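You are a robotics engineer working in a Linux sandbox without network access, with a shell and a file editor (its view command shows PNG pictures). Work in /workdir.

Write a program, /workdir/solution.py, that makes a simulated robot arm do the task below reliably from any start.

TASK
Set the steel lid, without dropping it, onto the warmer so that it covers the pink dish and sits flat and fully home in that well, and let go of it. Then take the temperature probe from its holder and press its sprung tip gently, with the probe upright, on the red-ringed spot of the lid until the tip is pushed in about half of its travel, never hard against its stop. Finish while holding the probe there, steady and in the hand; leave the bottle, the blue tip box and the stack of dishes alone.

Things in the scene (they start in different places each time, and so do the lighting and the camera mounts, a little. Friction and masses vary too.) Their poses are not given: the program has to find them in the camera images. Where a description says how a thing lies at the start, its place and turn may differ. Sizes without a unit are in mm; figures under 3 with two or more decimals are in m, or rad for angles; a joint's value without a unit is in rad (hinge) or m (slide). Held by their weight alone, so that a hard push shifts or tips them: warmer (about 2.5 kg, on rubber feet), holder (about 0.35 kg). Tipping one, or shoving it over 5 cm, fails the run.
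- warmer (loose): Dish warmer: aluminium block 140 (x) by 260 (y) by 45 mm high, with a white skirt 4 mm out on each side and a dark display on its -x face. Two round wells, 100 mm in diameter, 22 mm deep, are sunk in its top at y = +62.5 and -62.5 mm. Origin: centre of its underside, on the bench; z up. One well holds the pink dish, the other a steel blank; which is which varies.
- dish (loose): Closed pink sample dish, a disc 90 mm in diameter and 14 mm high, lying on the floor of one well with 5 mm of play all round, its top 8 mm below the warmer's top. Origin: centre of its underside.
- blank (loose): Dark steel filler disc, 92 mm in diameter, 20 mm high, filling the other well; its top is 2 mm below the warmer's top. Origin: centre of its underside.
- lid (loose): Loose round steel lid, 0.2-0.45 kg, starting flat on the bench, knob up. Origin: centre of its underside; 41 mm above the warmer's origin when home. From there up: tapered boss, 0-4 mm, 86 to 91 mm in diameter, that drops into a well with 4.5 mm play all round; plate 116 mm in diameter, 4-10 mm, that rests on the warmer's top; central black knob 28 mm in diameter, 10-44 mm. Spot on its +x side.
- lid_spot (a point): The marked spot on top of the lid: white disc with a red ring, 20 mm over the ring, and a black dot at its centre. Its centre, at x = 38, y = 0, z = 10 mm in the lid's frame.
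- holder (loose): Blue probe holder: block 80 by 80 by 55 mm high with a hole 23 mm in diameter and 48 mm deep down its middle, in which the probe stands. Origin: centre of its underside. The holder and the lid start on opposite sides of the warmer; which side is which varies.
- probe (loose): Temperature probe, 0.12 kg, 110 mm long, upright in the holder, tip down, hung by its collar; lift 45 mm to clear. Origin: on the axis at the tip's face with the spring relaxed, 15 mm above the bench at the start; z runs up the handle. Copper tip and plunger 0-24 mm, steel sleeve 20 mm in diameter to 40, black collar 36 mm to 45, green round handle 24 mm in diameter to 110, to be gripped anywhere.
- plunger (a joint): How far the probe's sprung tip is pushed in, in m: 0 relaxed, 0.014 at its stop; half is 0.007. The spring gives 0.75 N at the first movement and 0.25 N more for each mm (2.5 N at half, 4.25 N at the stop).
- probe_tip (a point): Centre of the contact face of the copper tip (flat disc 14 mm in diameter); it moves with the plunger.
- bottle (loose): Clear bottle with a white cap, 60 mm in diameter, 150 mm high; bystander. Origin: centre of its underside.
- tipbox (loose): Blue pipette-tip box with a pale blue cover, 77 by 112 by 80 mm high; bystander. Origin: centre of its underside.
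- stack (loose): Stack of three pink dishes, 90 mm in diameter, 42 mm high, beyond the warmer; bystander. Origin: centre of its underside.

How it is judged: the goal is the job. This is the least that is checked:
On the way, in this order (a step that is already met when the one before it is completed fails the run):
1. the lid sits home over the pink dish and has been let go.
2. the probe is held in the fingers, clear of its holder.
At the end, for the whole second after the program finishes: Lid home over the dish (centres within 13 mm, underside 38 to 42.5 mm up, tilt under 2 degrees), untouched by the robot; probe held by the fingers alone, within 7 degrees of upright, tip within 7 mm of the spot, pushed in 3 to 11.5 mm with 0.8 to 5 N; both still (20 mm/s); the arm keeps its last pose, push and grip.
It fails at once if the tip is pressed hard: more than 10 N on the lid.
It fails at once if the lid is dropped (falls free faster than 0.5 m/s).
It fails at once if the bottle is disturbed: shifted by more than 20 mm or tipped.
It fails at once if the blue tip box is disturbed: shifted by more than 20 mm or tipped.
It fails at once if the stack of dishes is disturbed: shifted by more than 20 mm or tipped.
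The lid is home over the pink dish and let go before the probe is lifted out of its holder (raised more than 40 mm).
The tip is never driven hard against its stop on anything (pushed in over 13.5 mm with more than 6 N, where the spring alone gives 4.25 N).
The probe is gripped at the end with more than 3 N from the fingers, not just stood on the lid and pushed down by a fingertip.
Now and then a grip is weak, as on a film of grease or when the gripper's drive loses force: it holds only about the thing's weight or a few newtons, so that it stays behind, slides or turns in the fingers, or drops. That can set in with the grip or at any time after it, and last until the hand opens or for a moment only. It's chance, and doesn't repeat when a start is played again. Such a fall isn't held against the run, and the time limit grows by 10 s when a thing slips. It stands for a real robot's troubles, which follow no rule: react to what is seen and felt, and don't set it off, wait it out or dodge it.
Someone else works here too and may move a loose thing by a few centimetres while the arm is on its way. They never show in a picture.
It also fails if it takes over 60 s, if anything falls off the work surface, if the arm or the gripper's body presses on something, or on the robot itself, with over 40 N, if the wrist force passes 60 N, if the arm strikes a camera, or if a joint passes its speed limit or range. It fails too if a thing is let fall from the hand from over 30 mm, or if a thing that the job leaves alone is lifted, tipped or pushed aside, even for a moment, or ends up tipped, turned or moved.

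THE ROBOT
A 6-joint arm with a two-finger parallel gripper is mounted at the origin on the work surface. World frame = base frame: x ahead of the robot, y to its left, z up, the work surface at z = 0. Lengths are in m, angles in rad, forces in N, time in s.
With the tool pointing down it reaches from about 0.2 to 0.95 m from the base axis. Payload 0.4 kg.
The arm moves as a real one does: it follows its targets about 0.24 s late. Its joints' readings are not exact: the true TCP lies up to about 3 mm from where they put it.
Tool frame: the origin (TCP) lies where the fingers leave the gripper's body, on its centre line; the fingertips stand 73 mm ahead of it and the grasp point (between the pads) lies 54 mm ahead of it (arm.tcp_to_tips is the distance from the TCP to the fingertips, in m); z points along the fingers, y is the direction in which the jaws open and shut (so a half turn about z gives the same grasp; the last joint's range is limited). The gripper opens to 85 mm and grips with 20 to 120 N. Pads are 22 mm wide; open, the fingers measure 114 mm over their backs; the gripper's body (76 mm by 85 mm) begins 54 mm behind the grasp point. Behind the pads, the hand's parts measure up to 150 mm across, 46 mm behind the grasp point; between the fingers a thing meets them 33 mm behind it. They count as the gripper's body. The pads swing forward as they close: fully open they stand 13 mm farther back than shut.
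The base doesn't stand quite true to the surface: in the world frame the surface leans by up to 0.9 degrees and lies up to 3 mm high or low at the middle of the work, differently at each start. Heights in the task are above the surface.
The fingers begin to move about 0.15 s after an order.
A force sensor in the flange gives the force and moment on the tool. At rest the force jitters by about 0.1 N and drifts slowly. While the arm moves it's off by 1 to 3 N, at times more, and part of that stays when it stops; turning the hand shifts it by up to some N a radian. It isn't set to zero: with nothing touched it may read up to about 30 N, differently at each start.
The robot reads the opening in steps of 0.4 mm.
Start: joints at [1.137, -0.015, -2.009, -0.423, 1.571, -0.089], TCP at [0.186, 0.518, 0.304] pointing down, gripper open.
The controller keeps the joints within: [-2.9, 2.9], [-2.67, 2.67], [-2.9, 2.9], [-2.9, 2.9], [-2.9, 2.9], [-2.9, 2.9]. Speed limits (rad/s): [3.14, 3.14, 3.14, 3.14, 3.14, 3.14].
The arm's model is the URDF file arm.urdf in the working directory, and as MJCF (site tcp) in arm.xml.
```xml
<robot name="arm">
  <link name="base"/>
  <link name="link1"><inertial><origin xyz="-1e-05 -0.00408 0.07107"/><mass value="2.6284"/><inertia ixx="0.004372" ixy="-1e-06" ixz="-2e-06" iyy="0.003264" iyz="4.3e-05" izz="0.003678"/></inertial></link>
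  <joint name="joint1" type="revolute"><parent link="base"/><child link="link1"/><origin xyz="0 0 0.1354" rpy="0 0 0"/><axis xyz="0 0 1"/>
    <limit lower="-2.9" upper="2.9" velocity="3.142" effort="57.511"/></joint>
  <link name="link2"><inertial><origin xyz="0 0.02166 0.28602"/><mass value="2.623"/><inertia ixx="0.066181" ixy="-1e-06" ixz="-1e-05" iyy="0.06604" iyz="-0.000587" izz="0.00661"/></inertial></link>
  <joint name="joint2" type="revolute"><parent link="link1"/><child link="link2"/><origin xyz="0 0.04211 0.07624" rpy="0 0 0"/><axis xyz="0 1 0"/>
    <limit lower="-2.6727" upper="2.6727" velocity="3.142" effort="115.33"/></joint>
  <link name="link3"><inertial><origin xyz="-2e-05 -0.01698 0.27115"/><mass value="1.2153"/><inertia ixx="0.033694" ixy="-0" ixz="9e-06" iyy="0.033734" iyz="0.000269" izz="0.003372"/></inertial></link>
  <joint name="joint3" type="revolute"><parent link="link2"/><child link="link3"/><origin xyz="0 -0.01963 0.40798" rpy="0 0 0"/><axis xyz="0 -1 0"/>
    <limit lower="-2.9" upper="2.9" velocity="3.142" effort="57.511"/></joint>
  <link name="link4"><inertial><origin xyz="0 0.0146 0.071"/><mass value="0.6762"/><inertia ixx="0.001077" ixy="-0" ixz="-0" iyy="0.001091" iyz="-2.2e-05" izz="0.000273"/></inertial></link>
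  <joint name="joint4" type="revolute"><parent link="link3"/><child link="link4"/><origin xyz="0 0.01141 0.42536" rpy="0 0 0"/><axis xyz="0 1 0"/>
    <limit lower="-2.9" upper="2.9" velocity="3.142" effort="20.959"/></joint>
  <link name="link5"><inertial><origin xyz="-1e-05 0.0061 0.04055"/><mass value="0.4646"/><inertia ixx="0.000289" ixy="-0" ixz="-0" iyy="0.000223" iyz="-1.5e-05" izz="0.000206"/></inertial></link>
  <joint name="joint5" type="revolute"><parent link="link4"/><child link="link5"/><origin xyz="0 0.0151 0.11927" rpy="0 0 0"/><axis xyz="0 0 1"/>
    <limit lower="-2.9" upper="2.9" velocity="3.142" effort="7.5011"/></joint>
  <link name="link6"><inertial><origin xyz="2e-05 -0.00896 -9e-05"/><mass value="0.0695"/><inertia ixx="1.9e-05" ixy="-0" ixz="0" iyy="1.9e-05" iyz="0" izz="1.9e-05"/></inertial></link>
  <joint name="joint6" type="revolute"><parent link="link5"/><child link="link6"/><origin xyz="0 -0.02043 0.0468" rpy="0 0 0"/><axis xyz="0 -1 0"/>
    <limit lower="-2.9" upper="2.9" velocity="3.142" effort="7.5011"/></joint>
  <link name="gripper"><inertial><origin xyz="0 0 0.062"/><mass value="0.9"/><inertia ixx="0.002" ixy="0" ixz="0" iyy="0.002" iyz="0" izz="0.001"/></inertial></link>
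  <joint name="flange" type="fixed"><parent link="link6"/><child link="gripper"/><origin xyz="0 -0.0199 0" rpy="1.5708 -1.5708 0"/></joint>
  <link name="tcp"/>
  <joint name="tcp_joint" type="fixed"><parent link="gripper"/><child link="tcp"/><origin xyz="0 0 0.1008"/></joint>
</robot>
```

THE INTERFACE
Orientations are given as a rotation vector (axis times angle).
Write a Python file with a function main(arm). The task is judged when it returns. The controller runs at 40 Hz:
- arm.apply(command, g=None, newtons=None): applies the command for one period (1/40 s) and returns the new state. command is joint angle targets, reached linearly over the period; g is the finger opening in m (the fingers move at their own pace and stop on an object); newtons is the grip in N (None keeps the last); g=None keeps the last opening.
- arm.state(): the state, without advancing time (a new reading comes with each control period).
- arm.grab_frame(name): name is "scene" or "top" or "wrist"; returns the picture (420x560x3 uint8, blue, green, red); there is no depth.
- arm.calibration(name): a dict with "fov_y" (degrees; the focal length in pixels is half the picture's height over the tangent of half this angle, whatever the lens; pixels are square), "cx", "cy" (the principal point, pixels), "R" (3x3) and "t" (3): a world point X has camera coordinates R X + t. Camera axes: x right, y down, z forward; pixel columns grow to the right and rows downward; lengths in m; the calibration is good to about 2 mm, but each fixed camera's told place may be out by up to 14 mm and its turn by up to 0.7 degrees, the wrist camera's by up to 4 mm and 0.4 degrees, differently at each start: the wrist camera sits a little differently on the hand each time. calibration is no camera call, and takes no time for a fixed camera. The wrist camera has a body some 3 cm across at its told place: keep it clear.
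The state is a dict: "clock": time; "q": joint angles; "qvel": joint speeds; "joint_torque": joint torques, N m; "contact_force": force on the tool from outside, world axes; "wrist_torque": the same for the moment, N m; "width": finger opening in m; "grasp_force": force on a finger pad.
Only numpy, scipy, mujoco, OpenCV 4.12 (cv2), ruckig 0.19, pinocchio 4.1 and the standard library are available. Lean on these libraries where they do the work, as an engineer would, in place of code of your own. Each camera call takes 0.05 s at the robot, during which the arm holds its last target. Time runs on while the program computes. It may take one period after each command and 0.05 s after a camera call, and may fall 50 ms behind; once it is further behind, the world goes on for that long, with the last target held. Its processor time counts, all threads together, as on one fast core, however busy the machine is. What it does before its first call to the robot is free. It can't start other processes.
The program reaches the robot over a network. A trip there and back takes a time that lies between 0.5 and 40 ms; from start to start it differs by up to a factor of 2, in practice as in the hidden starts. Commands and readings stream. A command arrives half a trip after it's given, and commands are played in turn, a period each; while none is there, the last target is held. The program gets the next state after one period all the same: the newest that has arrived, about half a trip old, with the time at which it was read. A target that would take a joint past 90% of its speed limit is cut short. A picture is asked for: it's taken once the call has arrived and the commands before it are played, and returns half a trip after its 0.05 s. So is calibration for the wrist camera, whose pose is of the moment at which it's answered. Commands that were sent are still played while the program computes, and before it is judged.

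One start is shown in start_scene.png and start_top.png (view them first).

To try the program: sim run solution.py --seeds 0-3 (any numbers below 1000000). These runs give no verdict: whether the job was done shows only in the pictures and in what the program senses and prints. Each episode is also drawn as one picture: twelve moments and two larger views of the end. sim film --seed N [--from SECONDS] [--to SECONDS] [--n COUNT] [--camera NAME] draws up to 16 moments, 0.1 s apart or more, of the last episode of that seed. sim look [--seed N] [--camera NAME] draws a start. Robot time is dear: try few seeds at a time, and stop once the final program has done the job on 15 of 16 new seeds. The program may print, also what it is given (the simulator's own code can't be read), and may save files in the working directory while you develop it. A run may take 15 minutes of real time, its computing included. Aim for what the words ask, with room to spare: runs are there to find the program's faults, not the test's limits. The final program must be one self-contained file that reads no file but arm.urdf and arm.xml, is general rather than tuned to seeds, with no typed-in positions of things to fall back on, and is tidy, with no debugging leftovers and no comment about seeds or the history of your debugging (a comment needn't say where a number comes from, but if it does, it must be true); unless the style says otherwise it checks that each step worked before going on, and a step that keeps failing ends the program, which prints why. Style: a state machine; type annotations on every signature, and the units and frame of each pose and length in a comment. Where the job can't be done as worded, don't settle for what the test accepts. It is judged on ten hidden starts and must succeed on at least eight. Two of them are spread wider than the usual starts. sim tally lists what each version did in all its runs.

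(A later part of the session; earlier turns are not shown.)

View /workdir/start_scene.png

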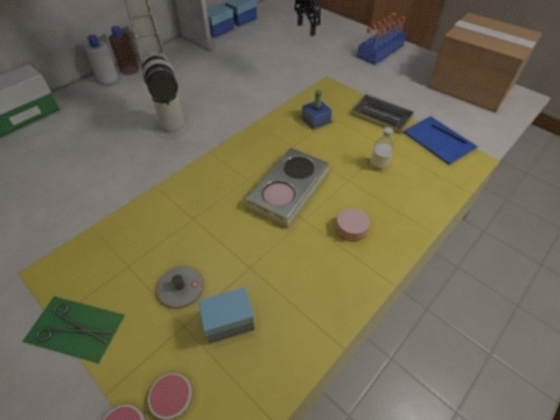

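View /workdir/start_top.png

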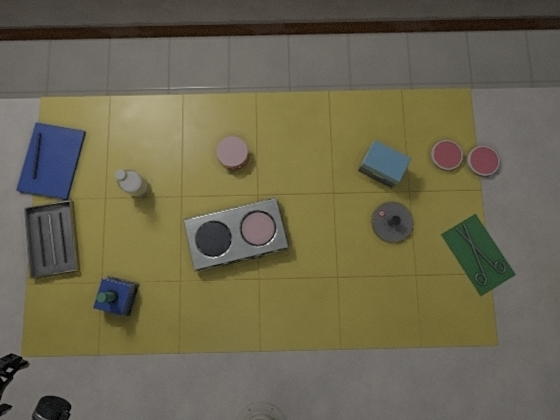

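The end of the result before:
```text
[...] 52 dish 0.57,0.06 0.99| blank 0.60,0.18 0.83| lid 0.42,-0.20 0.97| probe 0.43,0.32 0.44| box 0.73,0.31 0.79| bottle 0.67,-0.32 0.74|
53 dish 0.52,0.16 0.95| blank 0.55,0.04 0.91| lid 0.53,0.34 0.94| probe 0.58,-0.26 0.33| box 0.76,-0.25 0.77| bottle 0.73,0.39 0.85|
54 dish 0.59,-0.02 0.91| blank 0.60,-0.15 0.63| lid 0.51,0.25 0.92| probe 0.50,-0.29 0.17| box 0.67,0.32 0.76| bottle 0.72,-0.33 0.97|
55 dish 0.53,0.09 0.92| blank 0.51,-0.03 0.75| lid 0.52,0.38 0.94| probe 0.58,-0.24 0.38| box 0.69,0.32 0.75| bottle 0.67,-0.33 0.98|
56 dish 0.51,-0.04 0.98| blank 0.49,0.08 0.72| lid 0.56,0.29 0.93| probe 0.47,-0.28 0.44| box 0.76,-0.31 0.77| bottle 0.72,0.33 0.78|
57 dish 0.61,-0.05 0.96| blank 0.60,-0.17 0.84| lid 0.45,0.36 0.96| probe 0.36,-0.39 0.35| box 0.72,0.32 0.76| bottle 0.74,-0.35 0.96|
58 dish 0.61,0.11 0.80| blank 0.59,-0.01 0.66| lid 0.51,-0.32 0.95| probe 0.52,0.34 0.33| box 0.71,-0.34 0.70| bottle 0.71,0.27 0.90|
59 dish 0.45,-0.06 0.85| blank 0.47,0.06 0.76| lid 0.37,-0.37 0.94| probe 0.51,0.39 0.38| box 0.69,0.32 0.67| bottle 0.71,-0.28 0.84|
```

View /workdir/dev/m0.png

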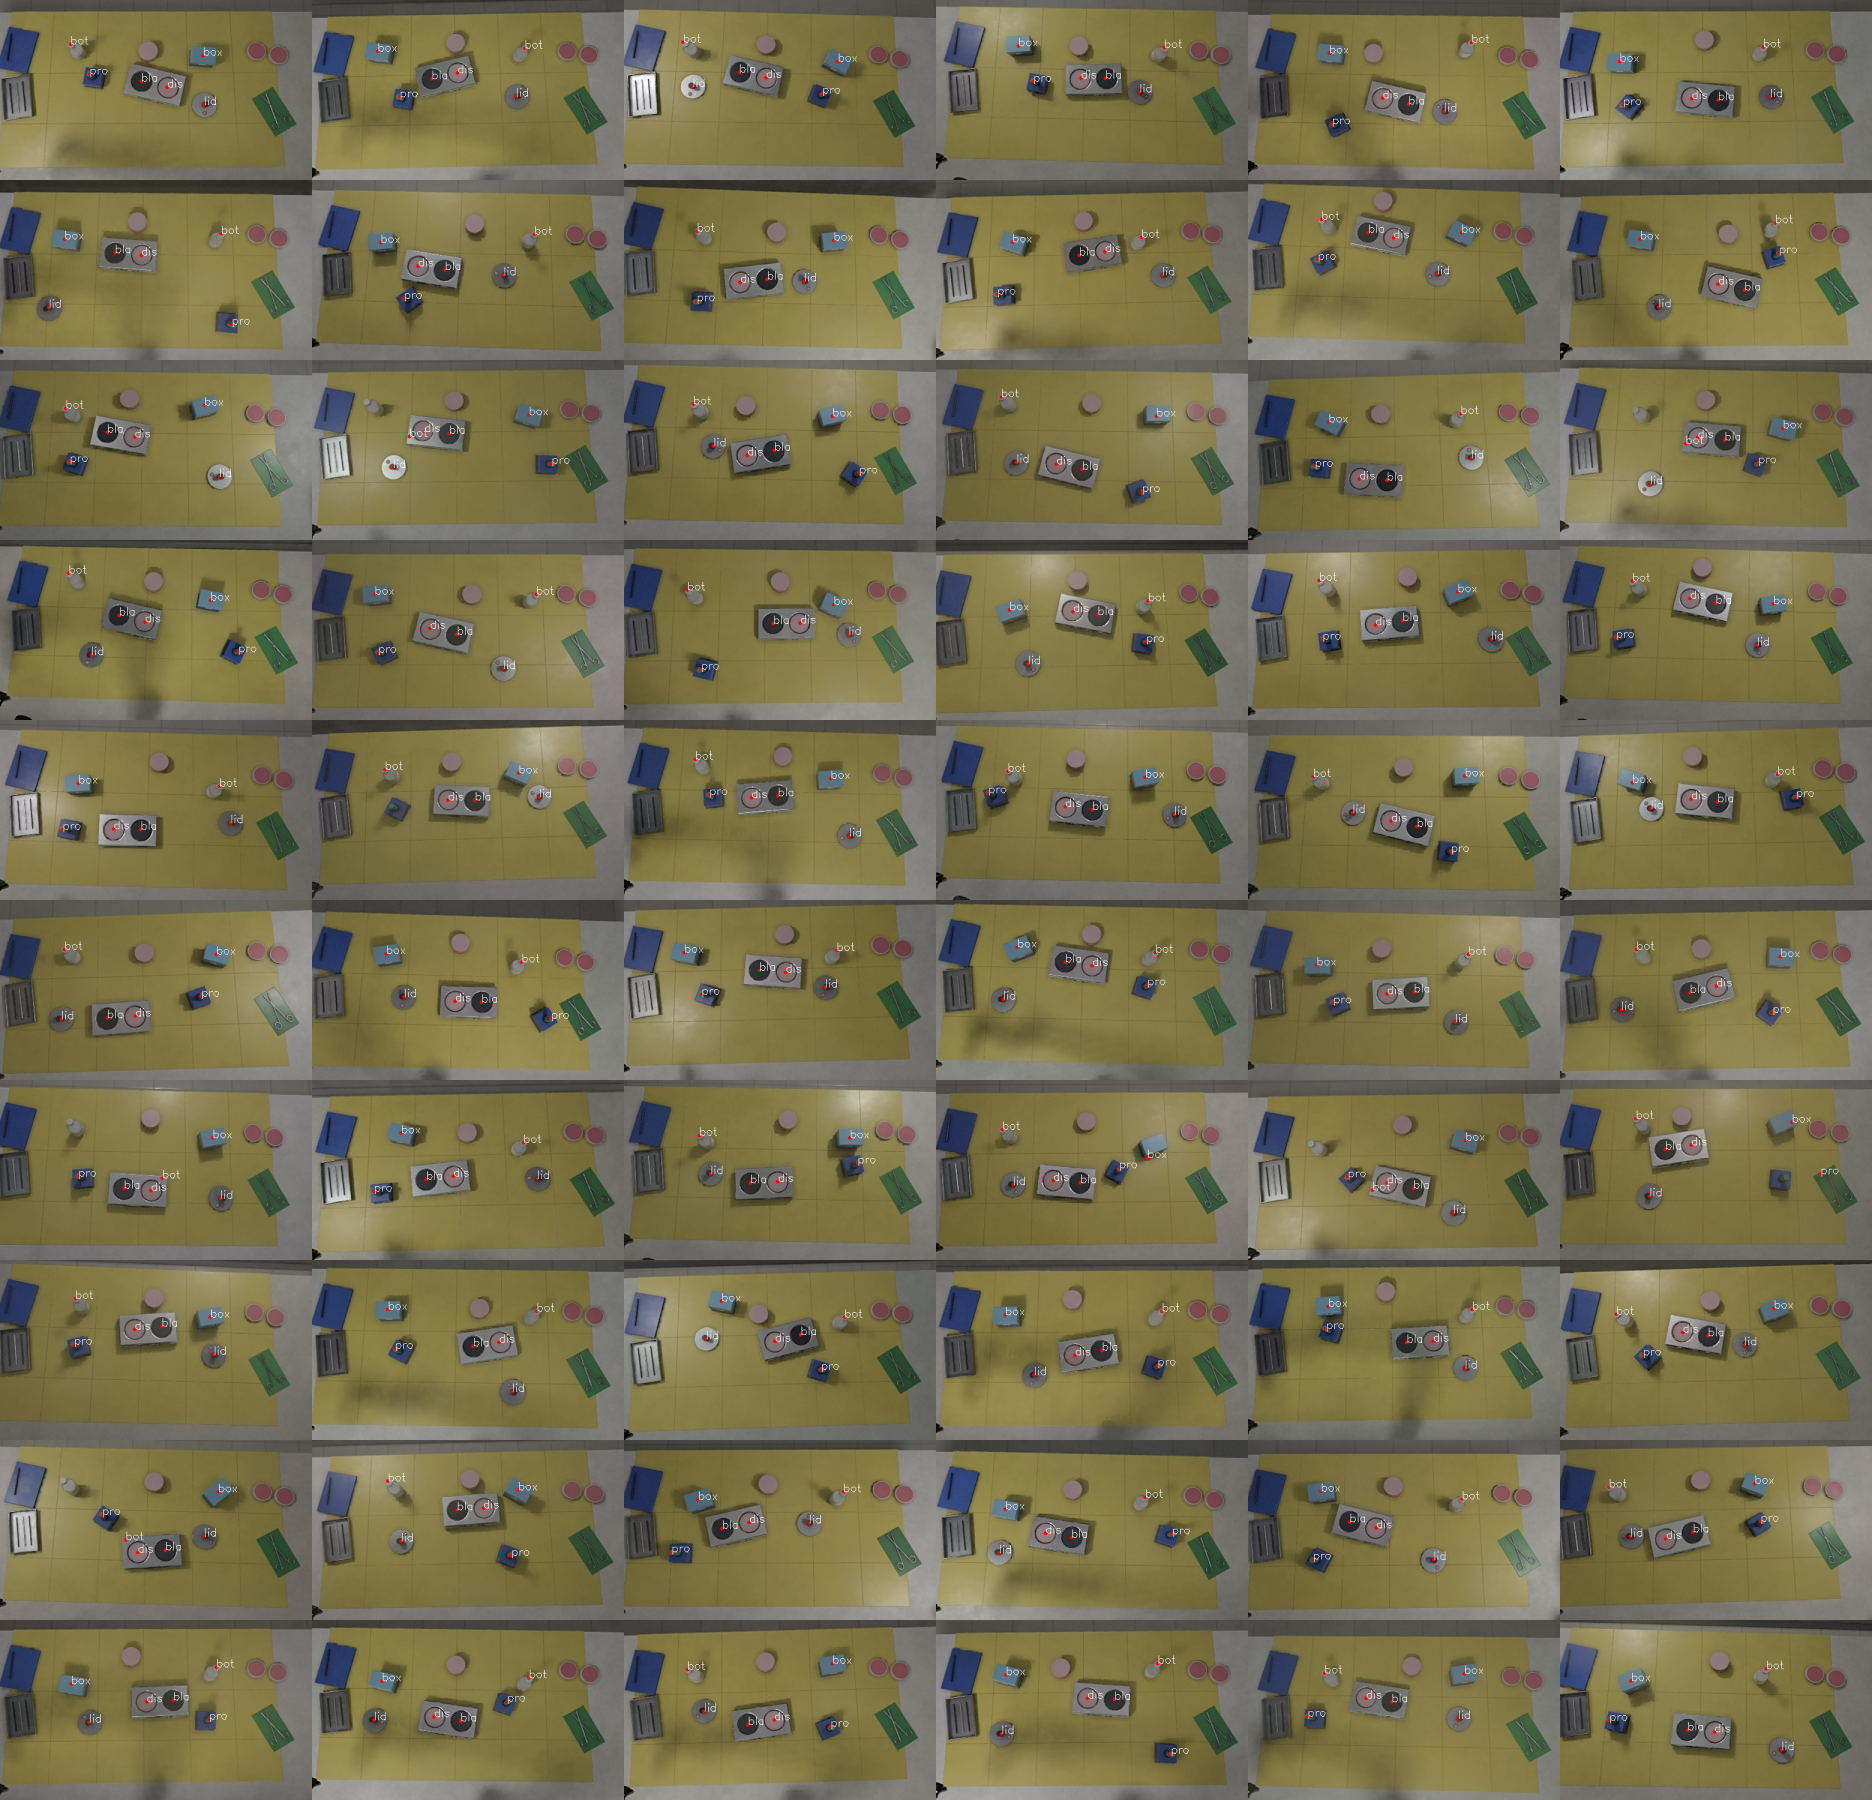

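```bash
cd /workdir; mkdir -p dev/logs; cat > dev/rec.py <<'E'

class _Rec:
    def __init__(s,arm): s.a=arm; s.S=[]; s.F=[]; s.C={}; s.tcp_to_tips=arm.tcp_to_tips; s.W=[]
    def state(s): return s.a.state()
    def apply(s,c,g=None,newtons=None):
        st=s.a.apply(c,g,newtons); s.S.append(dict(st,cmd=np.array(c),g=g)); return st
    def grab_frame(s,n):
        im=s.a.grab_frame(n); s.F.append((n,im,s.a.state())); return im
    def calibration(s,n):
        c=s.a.calibration(n); s.C.setdefault(n,c); s.W.append((n,c,s.a.state())); return c
_main=main
def main(arm):
    import pickle,zlib
    r=_Rec(arm)
    try: _main(r)
    finally:
        tag='%.3f'%r.C['top']['cx']; print('LOG',tag)
        pickle.dump(dict(S=r.S,F=r.F,C=r.C,W=r.W),open(f'/workdir/dev/logs/{tag}.pkl','wb'))
E
cat > dev/p1_body.py <<'E'
import mujoco
from scipy.spatial.transform import Rotation as Rot
np.set_printoptions(precision=4,suppress=True)
m=mujoco.MjModel.from_xml_path('arm.xml'); d=mujoco.MjData(m)
def fk(q):
    d.qpos[:]=q; mujoco.mj_kinematics(m,d); mujoco.mj_comPos(m,d); return d.site_xpos[0].copy(), d.site_xmat[0].reshape(3,3).copy()
def down(y): return np.array([[np.cos(y),np.sin(y),0],[np.sin(y),-np.cos(y),0],[0,0,-1]])
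def ik(p,R,q):
    q=q.copy(); J=np.zeros((6,6))
    for i in range(30):
        a,B=fk(q); e=np.r_[p-a,Rot.from_matrix(R@B.T).as_rotvec()]
        if np.abs(e).max()<1e-5: break
        mujoco.mj_jacSite(m,d,J[:3],J[3:],0); q+=np.linalg.solve(J.T@J+1e-6*np.eye(6),J.T@e)
    return q
def main(arm):
    top=View(arm.grab_frame('top'),arm.calibration('top')); o=coarse(top); arm.calibration('scene'); arm.grab_frame('scene'); print(o)
    S=dict(q=arm.state()['q'].copy()); S['p'],R=fk(S['q']); S['y']=np.arctan2(R[1,0],R[0,0])
    def hold(T,g=None,n=None):
        for i in range(int(T*40)): s=arm.apply(S['q'],g,n)
        return s
    def move(p,y,T,lin=False):
        p=np.array(p);n=int(T*40)
        for i in range(1,n+1):
            u=i/n; u=u if lin else u**3*(10-15*u+6*u*u)
            S['q']=ik(S['p']+u*(p-S['p']),down(S['y']+u*(y-S['y'])),S['q']); arm.apply(S['q'])
        S['p']=p;S['y']=y
    def look():
        s=hold(.6); im=arm.grab_frame('wrist'); v=View(im,arm.calibration('wrist')); print(round(s['clock'],2),fk(s['q'])[0],fk(s['q'])[0]-S['p'],s['contact_force'],s['width'],s['grasp_force']); return v
    def fine(v,key,z,c0):
        cell=.001; org=c0[:2]-.12; c=classes(v.plan(z,org,(240,240),cell))
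        s={'lid':lambda:ring(c['grey'],.04,.058,cell)-ring(c['grey'],.058,.07,cell),'dish':lambda:ring(c['pink'],0,.045,cell),'probe':lambda:ring(c['green']*c['l'],0,.012,cell)}[key]()
        r=org+np.array(np.unravel_index(s.argmax(),s.shape))*cell; print(key,r); return r
    look()
    L=o['lid'][0];D=o['dish'][0];P=o['probe'][0]; y=0.
    move([L[0]-.03,L[1],.24],y,2.2); L=fine(look(),'lid',.01,L)
    move([*L,.17],y,.8); hold(.1,.06); look()
    move([*L,.09],y,1); look(); hold(.6,0.,60); look()
    move([*L,.16],y,1); look()
    move([D[0]-.1,D[1],.2],y,1.5); D=fine(look(),'dish',.037,D)
    move([*D,.15],y,1); look()
    move([*D,.137],y,.6); f0=hold(.5)['contact_force'][2]
    for i in range(100):
        move(S['p']-[0,0,.0002],y,.026)
        if arm.state()['contact_force'][2]-f0>6: break
    look(); hold(.5,.06); look()
    move([D[0]-.02,D[1],.24],y,1); v=look()
    c=classes(v.plan(.051,D-.06,(120,120),.001)); s=ring(c['pink'],.005,.011,.001); SP=D-.06+np.array(np.unravel_index(s.argmax(),s.shape))*.001; print('spot',SP)
    move([P[0]-.03,P[1],.28],y,1.5); P=fine(look(),'probe',.125,P)
    move([*P,.22],y,.8); look()
    move([*P,.16],y,.8); look(); hold(.6,0.,60); look()
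    move([*P,.25],y,1); look()
    move([SP[0]-.03,SP[1],.25],y,1.5); look()
    move([*SP,.206],y,1); look()
    for i in range(8):
        move(S['p']-[0,0,.0025],y,.2); look()
E
(sed '/__main__/,$d' dev/vis0.py; cat dev/p1_body.py dev/rec.py) > dev/p1.py; sim run dev/p1.py --seeds 2
```

```text
seed 2: ran (41.01 s, 0.1 s of it while the program computed)
  peaks (forces smoothed over 0.04 s; joint_speed as a share of its limit): {'wrist_N': 10.12, 'joint_speed': 0.22}; upsets: ['lid was moved 19 mm at 2.7 s']
  printed:
    {'dish': (array([0.618, 0.   , 0.04 ]), np.float32(0.9512894)), 'blank': (array([0.646, 0.128, 0.04 ]), np.float32(0.86008835)), 'lid': (array([0.578, 0.356, 0.01 ]), np.float32(1.0)), 'probe': (array([ 0.534, -0.252,  0.125]), np.float32(0.490545)), 'box': (array([ 0.69 , -0.332,  0.08 ]), np.float32(0.80269814)), 'bottle': (array([0.746, 0.364, 0.15 ]), np.float32(0.7373713))}
    0.79 [0.1853 0.5173 0.3033] [-0.  0.  0.] [ -0.3449  -3.1669 -12.4284] 0.08532000000000001 0.0
    3.69 [0.5465 0.3582 0.24  ] [-0.0015  0.0022  0.    ] [ -2.067   -4.4317 -12.011 ] 0.08532000000000001 0.0
    lid [0.574 0.34 ]
    5.29 [0.5737 0.3406 0.1702] [-0.0003  0.0006  0.0002] [ -2.149   -4.0401 -12.3699] 0.06012000000000001 0.0
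    7.0 [0.5741 0.34   0.0903] [ 0.0001 -0.      0.0003] [ -1.8187  -4.0411 -12.3388] 0.06012000000000001 0.0
    8.31 [0.5745 0.3401 0.0906] [0.0005 0.0001 0.0006] [-1.6341 -4.3023 -7.2386] 0.02664 60.422548055648804
    10.02 [0.5739 0.3399 0.1597] [-0.0001 -0.0001 -0.0003] [ -2.2288  -4.2511 -15.846 ] 0.02664 59.3854558467865
    12.22 [0.5181 0.0026 0.2   ] [ 0.0001  0.0026 -0.    ] [ -1.4847  -2.3841 -15.6159] 0.02664 59.43399667739868
    dish [0.601 0.001]
    13.93 [0.6009 0.001  0.1501] [-0.0001  0.      0.0001] [ -1.4867  -3.9647 -15.7595] 0.02664 59.40603017807007
    17.25 [0.6027 0.0011 0.1282] [0.0017 0.0001 0.0034] [-5.0106 -4.9158 -3.0642] 0.02664 61.262733936309814
    18.46 [0.601  0.001  0.1246] [-0.      0.     -0.0002] [ -1.8522  -4.125  -11.9637] 0.06012000000000001 0.0
    20.17 [0.5809 0.001  0.2395] [-0.0001 -0.     -0.0005] [ -2.2869  -4.3635 -13.2198] 0.06012000000000001 0.0
    spot [0.567 0.012]
    22.38 [ 0.505  -0.2497  0.2801] [0.001  0.0023 0.0001] [ -1.6709  -4.8931 -12.3688] 0.06012000000000001 0.0
    probe [ 0.527 -0.256]
    23.88 [ 0.527  -0.256   0.2203] [ 0.     -0.      0.0003] [ -2.2252  -4.3793 -11.7669] 0.06012000000000001 0.0
    25.38 [ 0.5271 -0.256   0.1603] [ 0.0001 -0.      0.0003] [ -2.0067  -4.2688 -12.7792] 0.06012000000000001 0.0
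    26.68 [ 0.5272 -0.2562  0.1604] [ 0.0002 -0.0002  0.0004] [-1.5967 -5.3808 -9.577 ] 0.022680000000000002 58.91321897506714
    28.38 [ 0.5269 -0.2558  0.2496] [-0.0001  0.0002 -0.0004] [ -1.8637  -4.0138 -13.9524] 0.022680000000000002 58.6948961019516
    30.59 [0.537  0.0116 0.2506] [-0.     -0.0004  0.0006] [ -2.2346  -4.373  -13.5443] 0.022680000000000002 58.802356123924255
    32.3 [0.567  0.012  0.2061] [-0.      0.      0.0001] [ -2.4171  -3.9726 -13.8317] 0.022680000000000002 58.802651166915894
    33.21 [0.5679 0.0119 0.2046] [ 0.0009 -0.0001  0.0011] [ -2.3359  -4.1114 -13.6179] 0.022680000000000002 58.795289397239685
    34.12 [0.567 0.012 0.201] [0. 0. 0.] [ -2.0233  -4.383  -13.2969] 0.022680000000000002 58.795166015625
    35.02 [0.5671 0.012  0.1988] [ 0.0001 -0.      0.0003] [ -2.4461  -4.4455 -12.8523] 0.022680000000000002 58.80963385105133
    35.92 [0.5671 0.012  0.1961] [ 0.0001 -0.      0.0001] [ -1.5256  -4.2788 -12.168 ] 0.022680000000000002 58.816702365875244
    36.82 [0.5671 0.012  0.1936] [ 0.0001 -0.      0.0001] [ -2.0711  -4.3826 -11.2091] 0.022680000000000002 58.82443606853485
    37.73 [0.5671 0.012  0.1911] [ 0.0001 -0.      0.0001] [ -1.9611  -3.9267 -10.5734] 0.022680000000000002 58.84036302566528
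    38.63 [0.5671 0.012  0.1886] [ 0.0001 -0.      0.0001] [-1.675  -4.2302 -9.806 ] 0.022680000000000002 58.884286880493164
    39.54 [0.5671 0.012  0.1861] [0.0001 0.     0.0001] [-1.9293 -4.42   -9.458 ] 0.022680000000000002 58.93564224243164
    LOG 274.888
seed 2 drawn, picture: /workdir/pics/film_2_2.png
1 run
```

```bash
cd /workdir; cat > dev/sheet.py <<'E'
import pickle,sys,cv2,numpy as np
def sheet(ims,cols,out):
    ims=list(ims); ims+= [np.zeros_like(ims[0])]*(-len(ims)%cols)
    cv2.imwrite(out,np.vstack([np.hstack(ims[i:i+cols]) for i in range(0,len(ims),cols)]))
if __name__=='__main__':
    L=pickle.load(open(f'dev/logs/{sys.argv[1]}.pkl','rb')); ims=[]
    a,b=int(sys.argv[2]),int(sys.argv[3])
    for i,(n,im,s) in list(enumerate(L['F']))[a:b]:
        im=im.copy(); cv2.putText(im,f"{i} {s['clock']:.1f}",(5,20),0,.7,(0,0,255),2); ims.append(im)
    sheet(ims,int(sys.argv[4]) if len(sys.argv)>4 else 3,'dev/m0.png'); print(len(L['F']))
E
python dev/sheet.py 274.888 3 21 4; python -c "import matplotlib; print(matplotlib.__version__)"
```

View /workdir/dev/m0.png

View /workdir/pics/film_2_2.png

```text
28
Traceback (most recent call last):
  File "<string>", line 1, in <module>
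    import matplotlib; print(matplotlib.__version__)
    ^^^^^^^^^^^^^^^^^
ModuleNotFoundError: No module named 'matplotlib'
```

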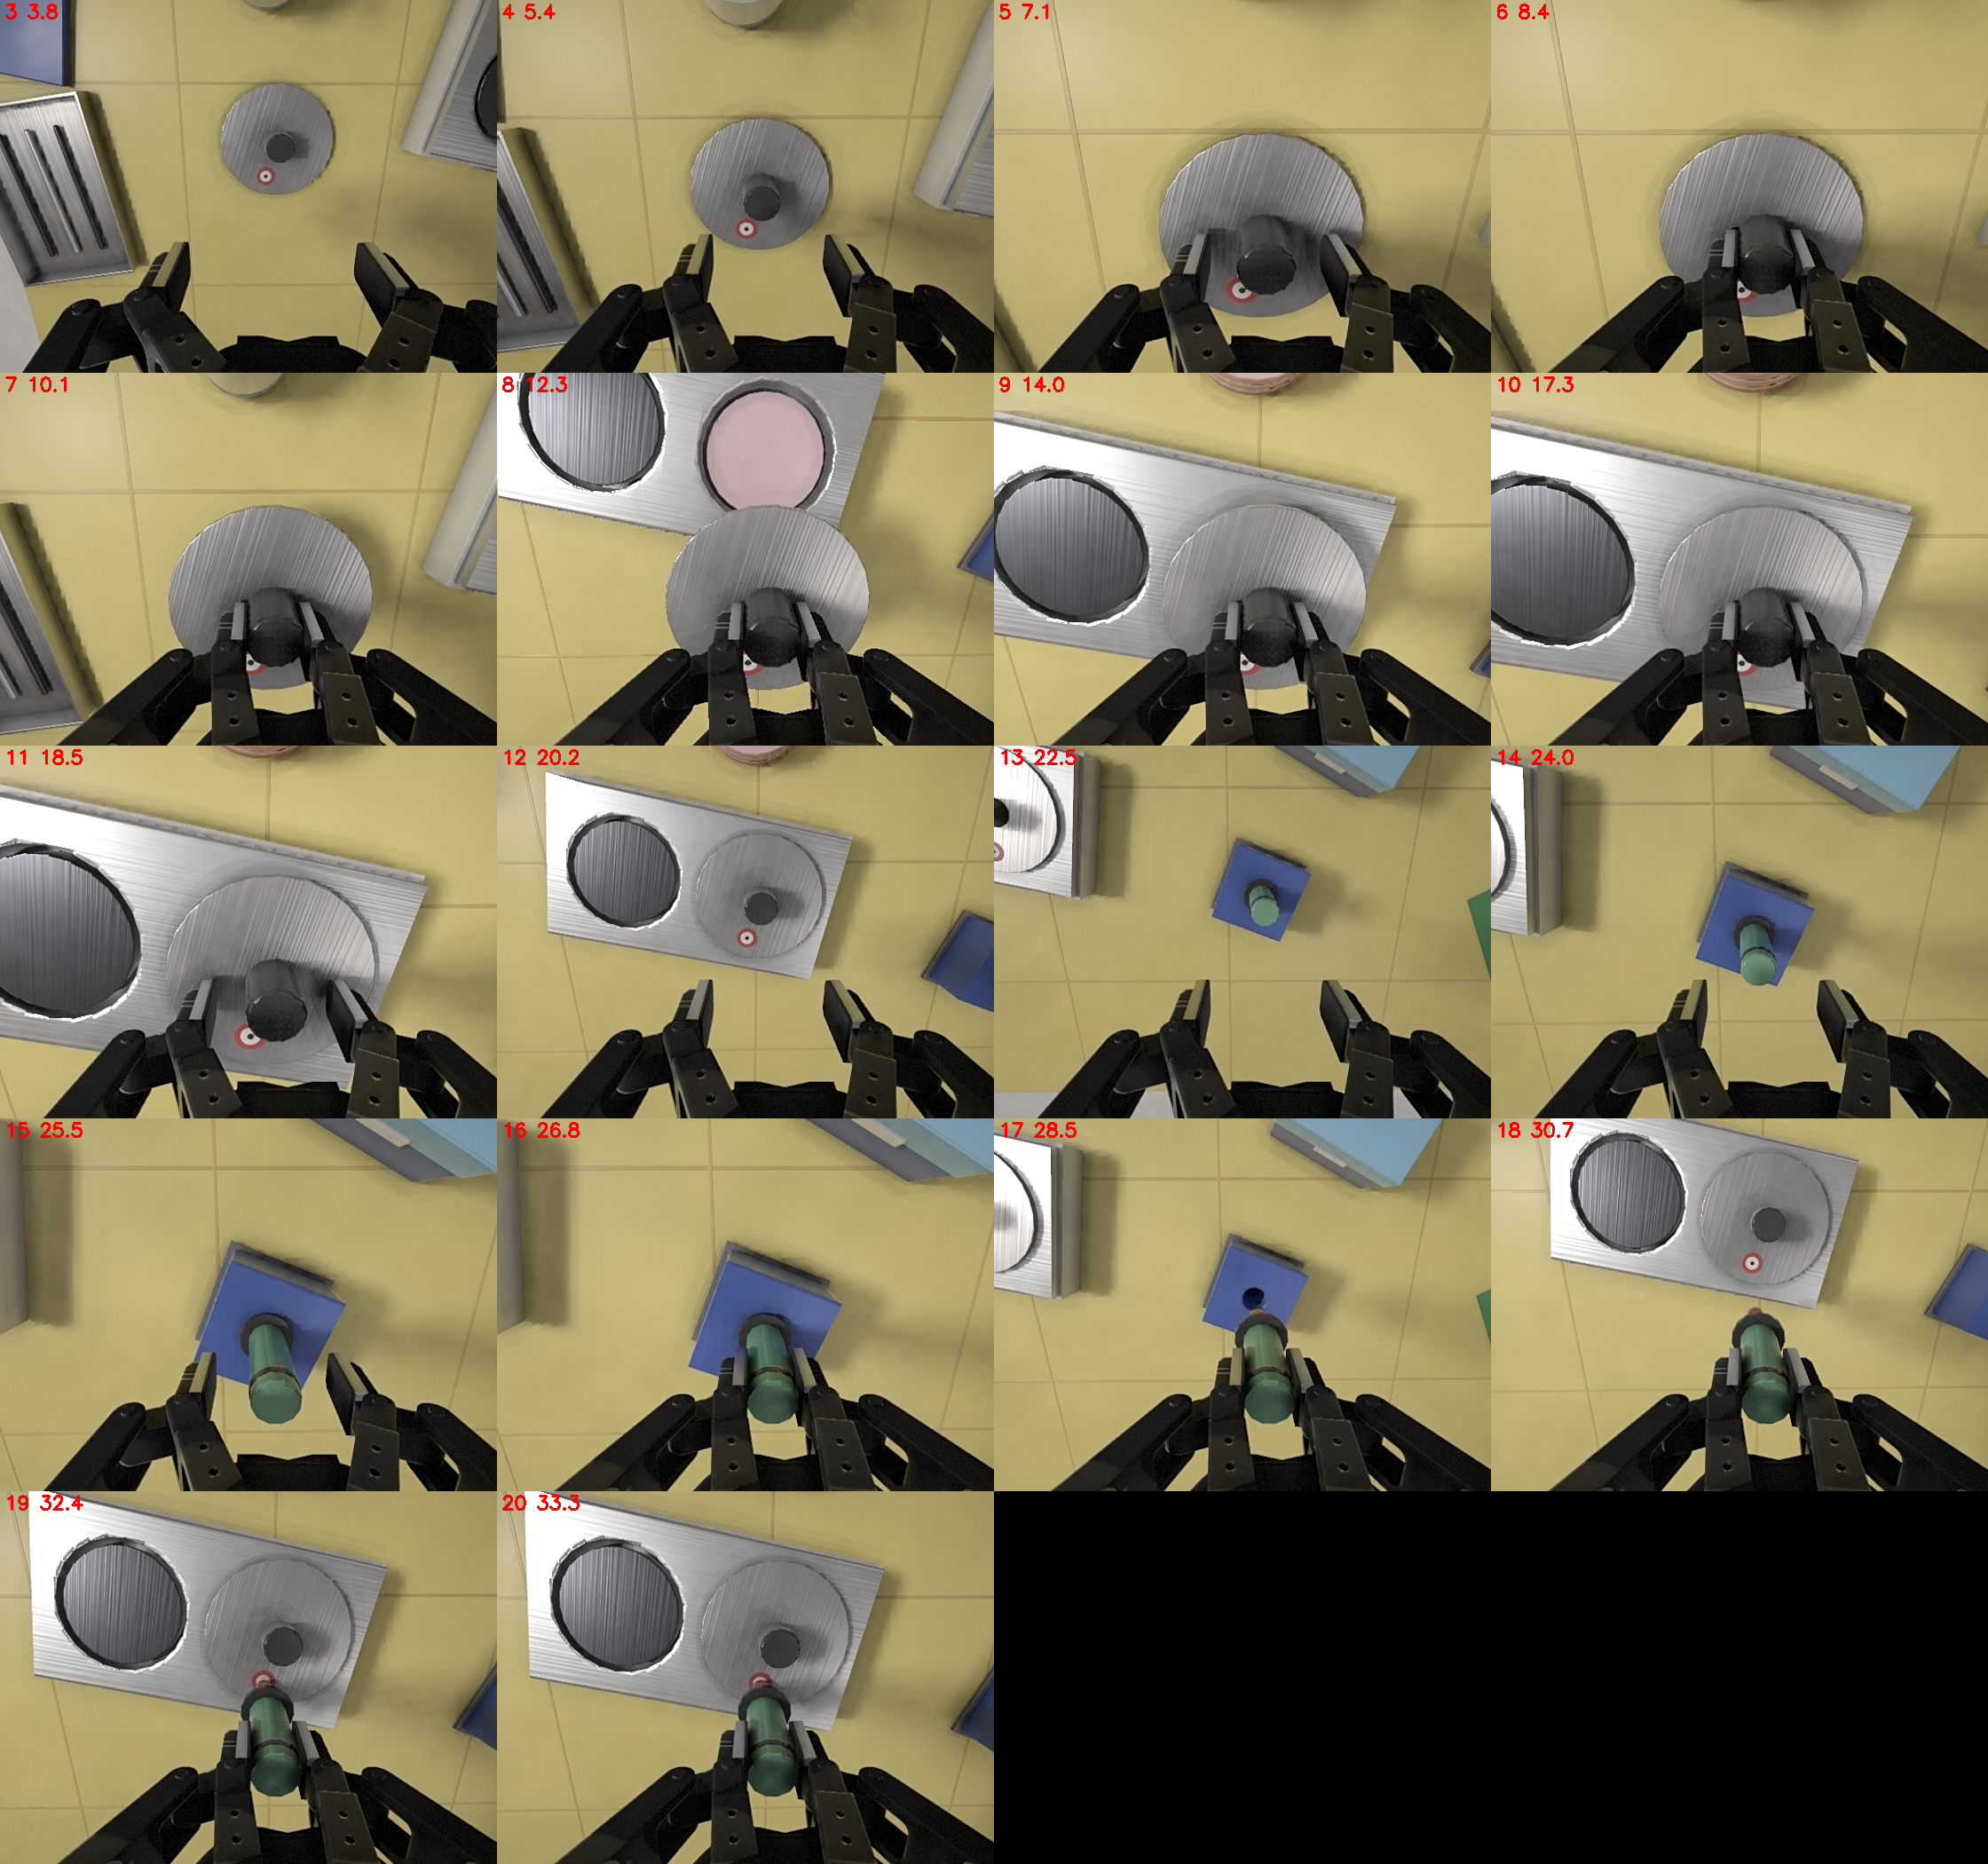

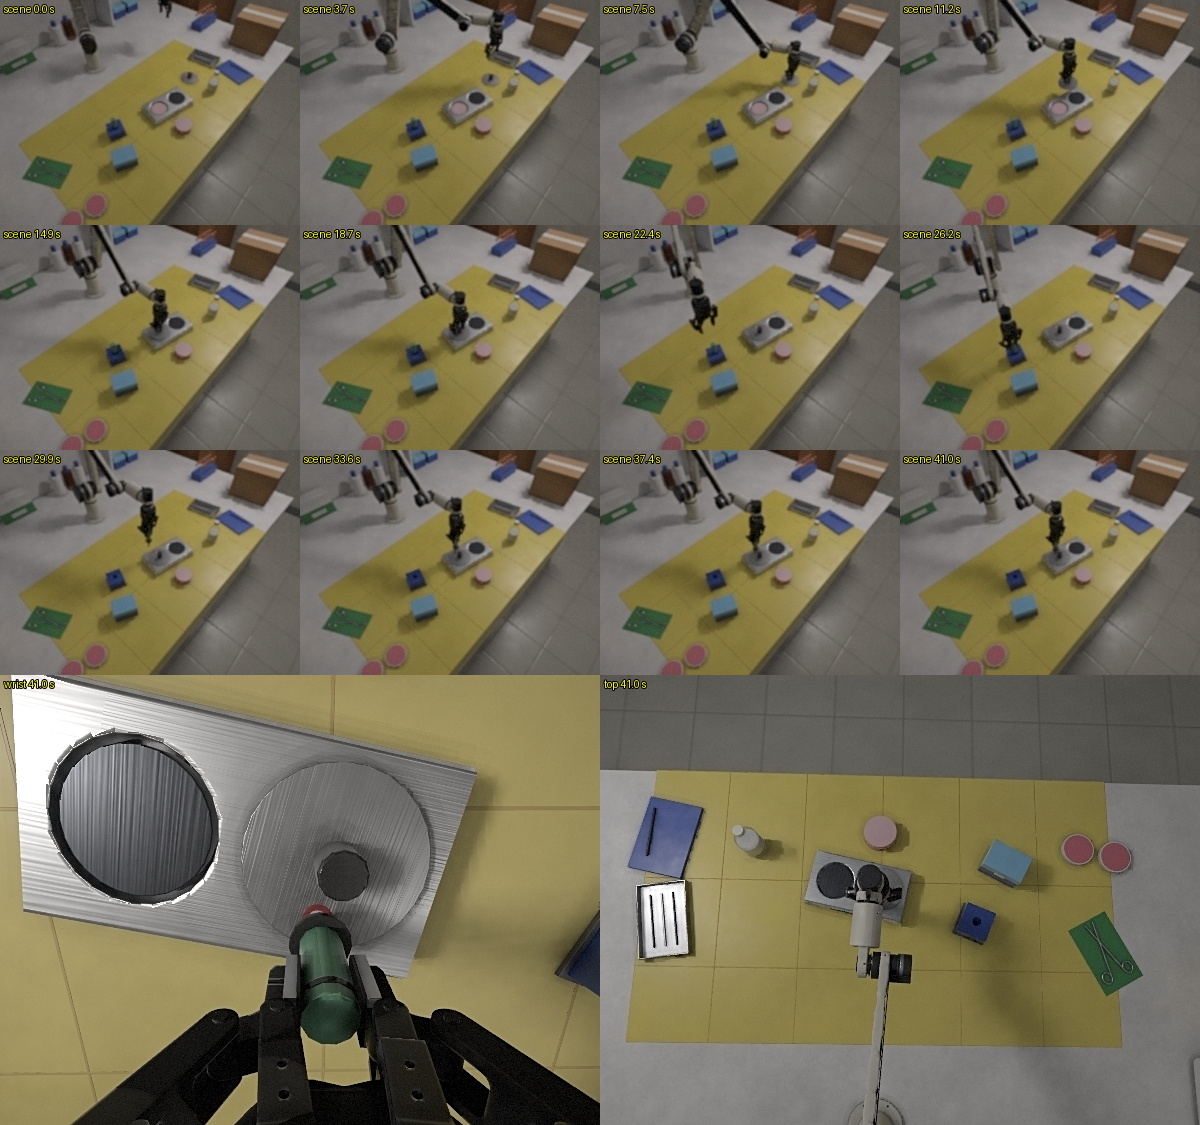

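```bash
cd /workdir; cat > dev/plot.py <<'E'
import pickle,sys,cv2,numpy as np,mujoco
m=mujoco.MjModel.from_xml_path('arm.xml'); d=mujoco.MjData(m)
def fk(q):
    d.qpos[:]=q; mujoco.mj_kinematics(m,d); return d.site_xpos[0].copy(), d.site_xmat[0].reshape(3,3).copy()
def plot(t,rows,out,W=1700,H=210):
    im=np.full((H*len(rows),W,3),255,np.uint8); cols=[(0,0,255),(0,150,0),(255,0,0),(0,0,0)]
    X=60+(t-t[0])/(t[-1]-t[0])*(W-70)
    st=max(1,round((t[-1]-t[0])/25))
    for k,(name,Y) in enumerate(rows):
        Y=np.array(Y,float).reshape(len(t),-1); lo,hi=Y.min(),Y.max()+1e-9
        for s in np.arange(np.ceil(t[0]),t[-1],st):
            x=int(np.interp(s,t,X)); cv2.line(im,(x,k*H),(x,k*H+H),(225,225,225)); cv2.putText(im,f'{s:.0f}',(x,k*H+H-2),0,.4,(0,0,0))
        for v in np.linspace(lo,hi,6):
            y=int(k*H+H-15-(v-lo)/(hi-lo)*(H-30)); cv2.line(im,(60,y),(W,y),(225,225,225)); cv2.putText(im,f'{v:.2f}',(0,y+4),0,.4,(0,0,0))
        for j in range(Y.shape[1]):
            cv2.polylines(im,[np.c_[X,k*H+H-15-(Y[:,j]-lo)/(hi-lo)*(H-30)].astype(np.int32)],False,cols[j%4],1,cv2.LINE_AA)
        cv2.putText(im,name,(70,k*H+14),0,.5,(0,0,0))
    cv2.imwrite(out,im)
if __name__=='__main__':
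    L=pickle.load(open(f'dev/logs/{sys.argv[1]}.pkl','rb')); a,b=float(sys.argv[2]),float(sys.argv[3])
    S=[s for s in L['S'] if a<=s['clock']<=b]; t=np.array([s['clock'] for s in S])
    P=np.array([fk(s['q'])[0] for s in S])*1e3; C=np.array([fk(s['cmd'])[0] for s in S])*1e3; F=np.array([s['contact_force'] for s in S])
    plot(t,[('z',np.c_[P[:,2],C[:,2]]),('err',np.clip(P-C,-5,5)),('Fz',F[:,2]),('Fxy',F[:,:2]-F[0,:2]),('w',[s['width']*1e3 for s in S]),('grasp',[s['grasp_force'] for s in S])],'dev/m1.png')
E
python dev/plot.py 274.888 0 45
python - <<'E'
import pickle,cv2,numpy as np,sys
sys.path.insert(0,'dev'); from sheet import sheet; from plot import fk
np.set_printoptions(precision=5,suppress=True)
L=pickle.load(open('dev/logs/274.888.pkl','rb'))
for n,c,s in L['W'][2::3]:
    p,R=fk(s['q']); Rc=c['R']; C=-Rc.T@c['t']; print(R.T@(C-p),(R.T@Rc.T)[:,2])
ims=[cv2.resize(L['F'][i][1][180:280,255:355],None,fx=4.5,fy=4.5,interpolation=cv2.INTER_CUBIC) for i in (17,18,19,21,22,23,25,27)]
ims+=[cv2.resize(L['F'][i][1][y:y+200,x:x+200],(450,450),interpolation=cv2.INTER_CUBIC) for i,x,y in ((8,200,0),(12,200,80),(14,200,100),(16,200,180))]
sheet(ims,4,'dev/m0.png')
E
```

View /workdir/dev/m1.png

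View /workdir/dev/m0.png

```text
[ 0.07963 -0.01048 -0.0691 ] [-0.30977  0.00043  0.95081]
[ 0.07962 -0.01049 -0.06909] [-0.3098   0.00041  0.9508 ]
[ 0.07963 -0.01048 -0.06909] [-0.30978  0.0004   0.95081]
[ 0.07963 -0.0105  -0.06909] [-0.3098   0.00042  0.9508 ]
[ 0.07962 -0.01048 -0.0691 ] [-0.30979  0.00043  0.95081]
[ 0.07963 -0.01048 -0.06908] [-0.30983  0.00045  0.95079]
[ 0.07966 -0.01047 -0.06914] [-0.30971  0.0004   0.95083]
[ 0.07963 -0.01048 -0.06908] [-0.3098   0.00039  0.9508 ]
[ 0.07963 -0.01049 -0.0691 ] [-0.30978  0.0004   0.95081]
```

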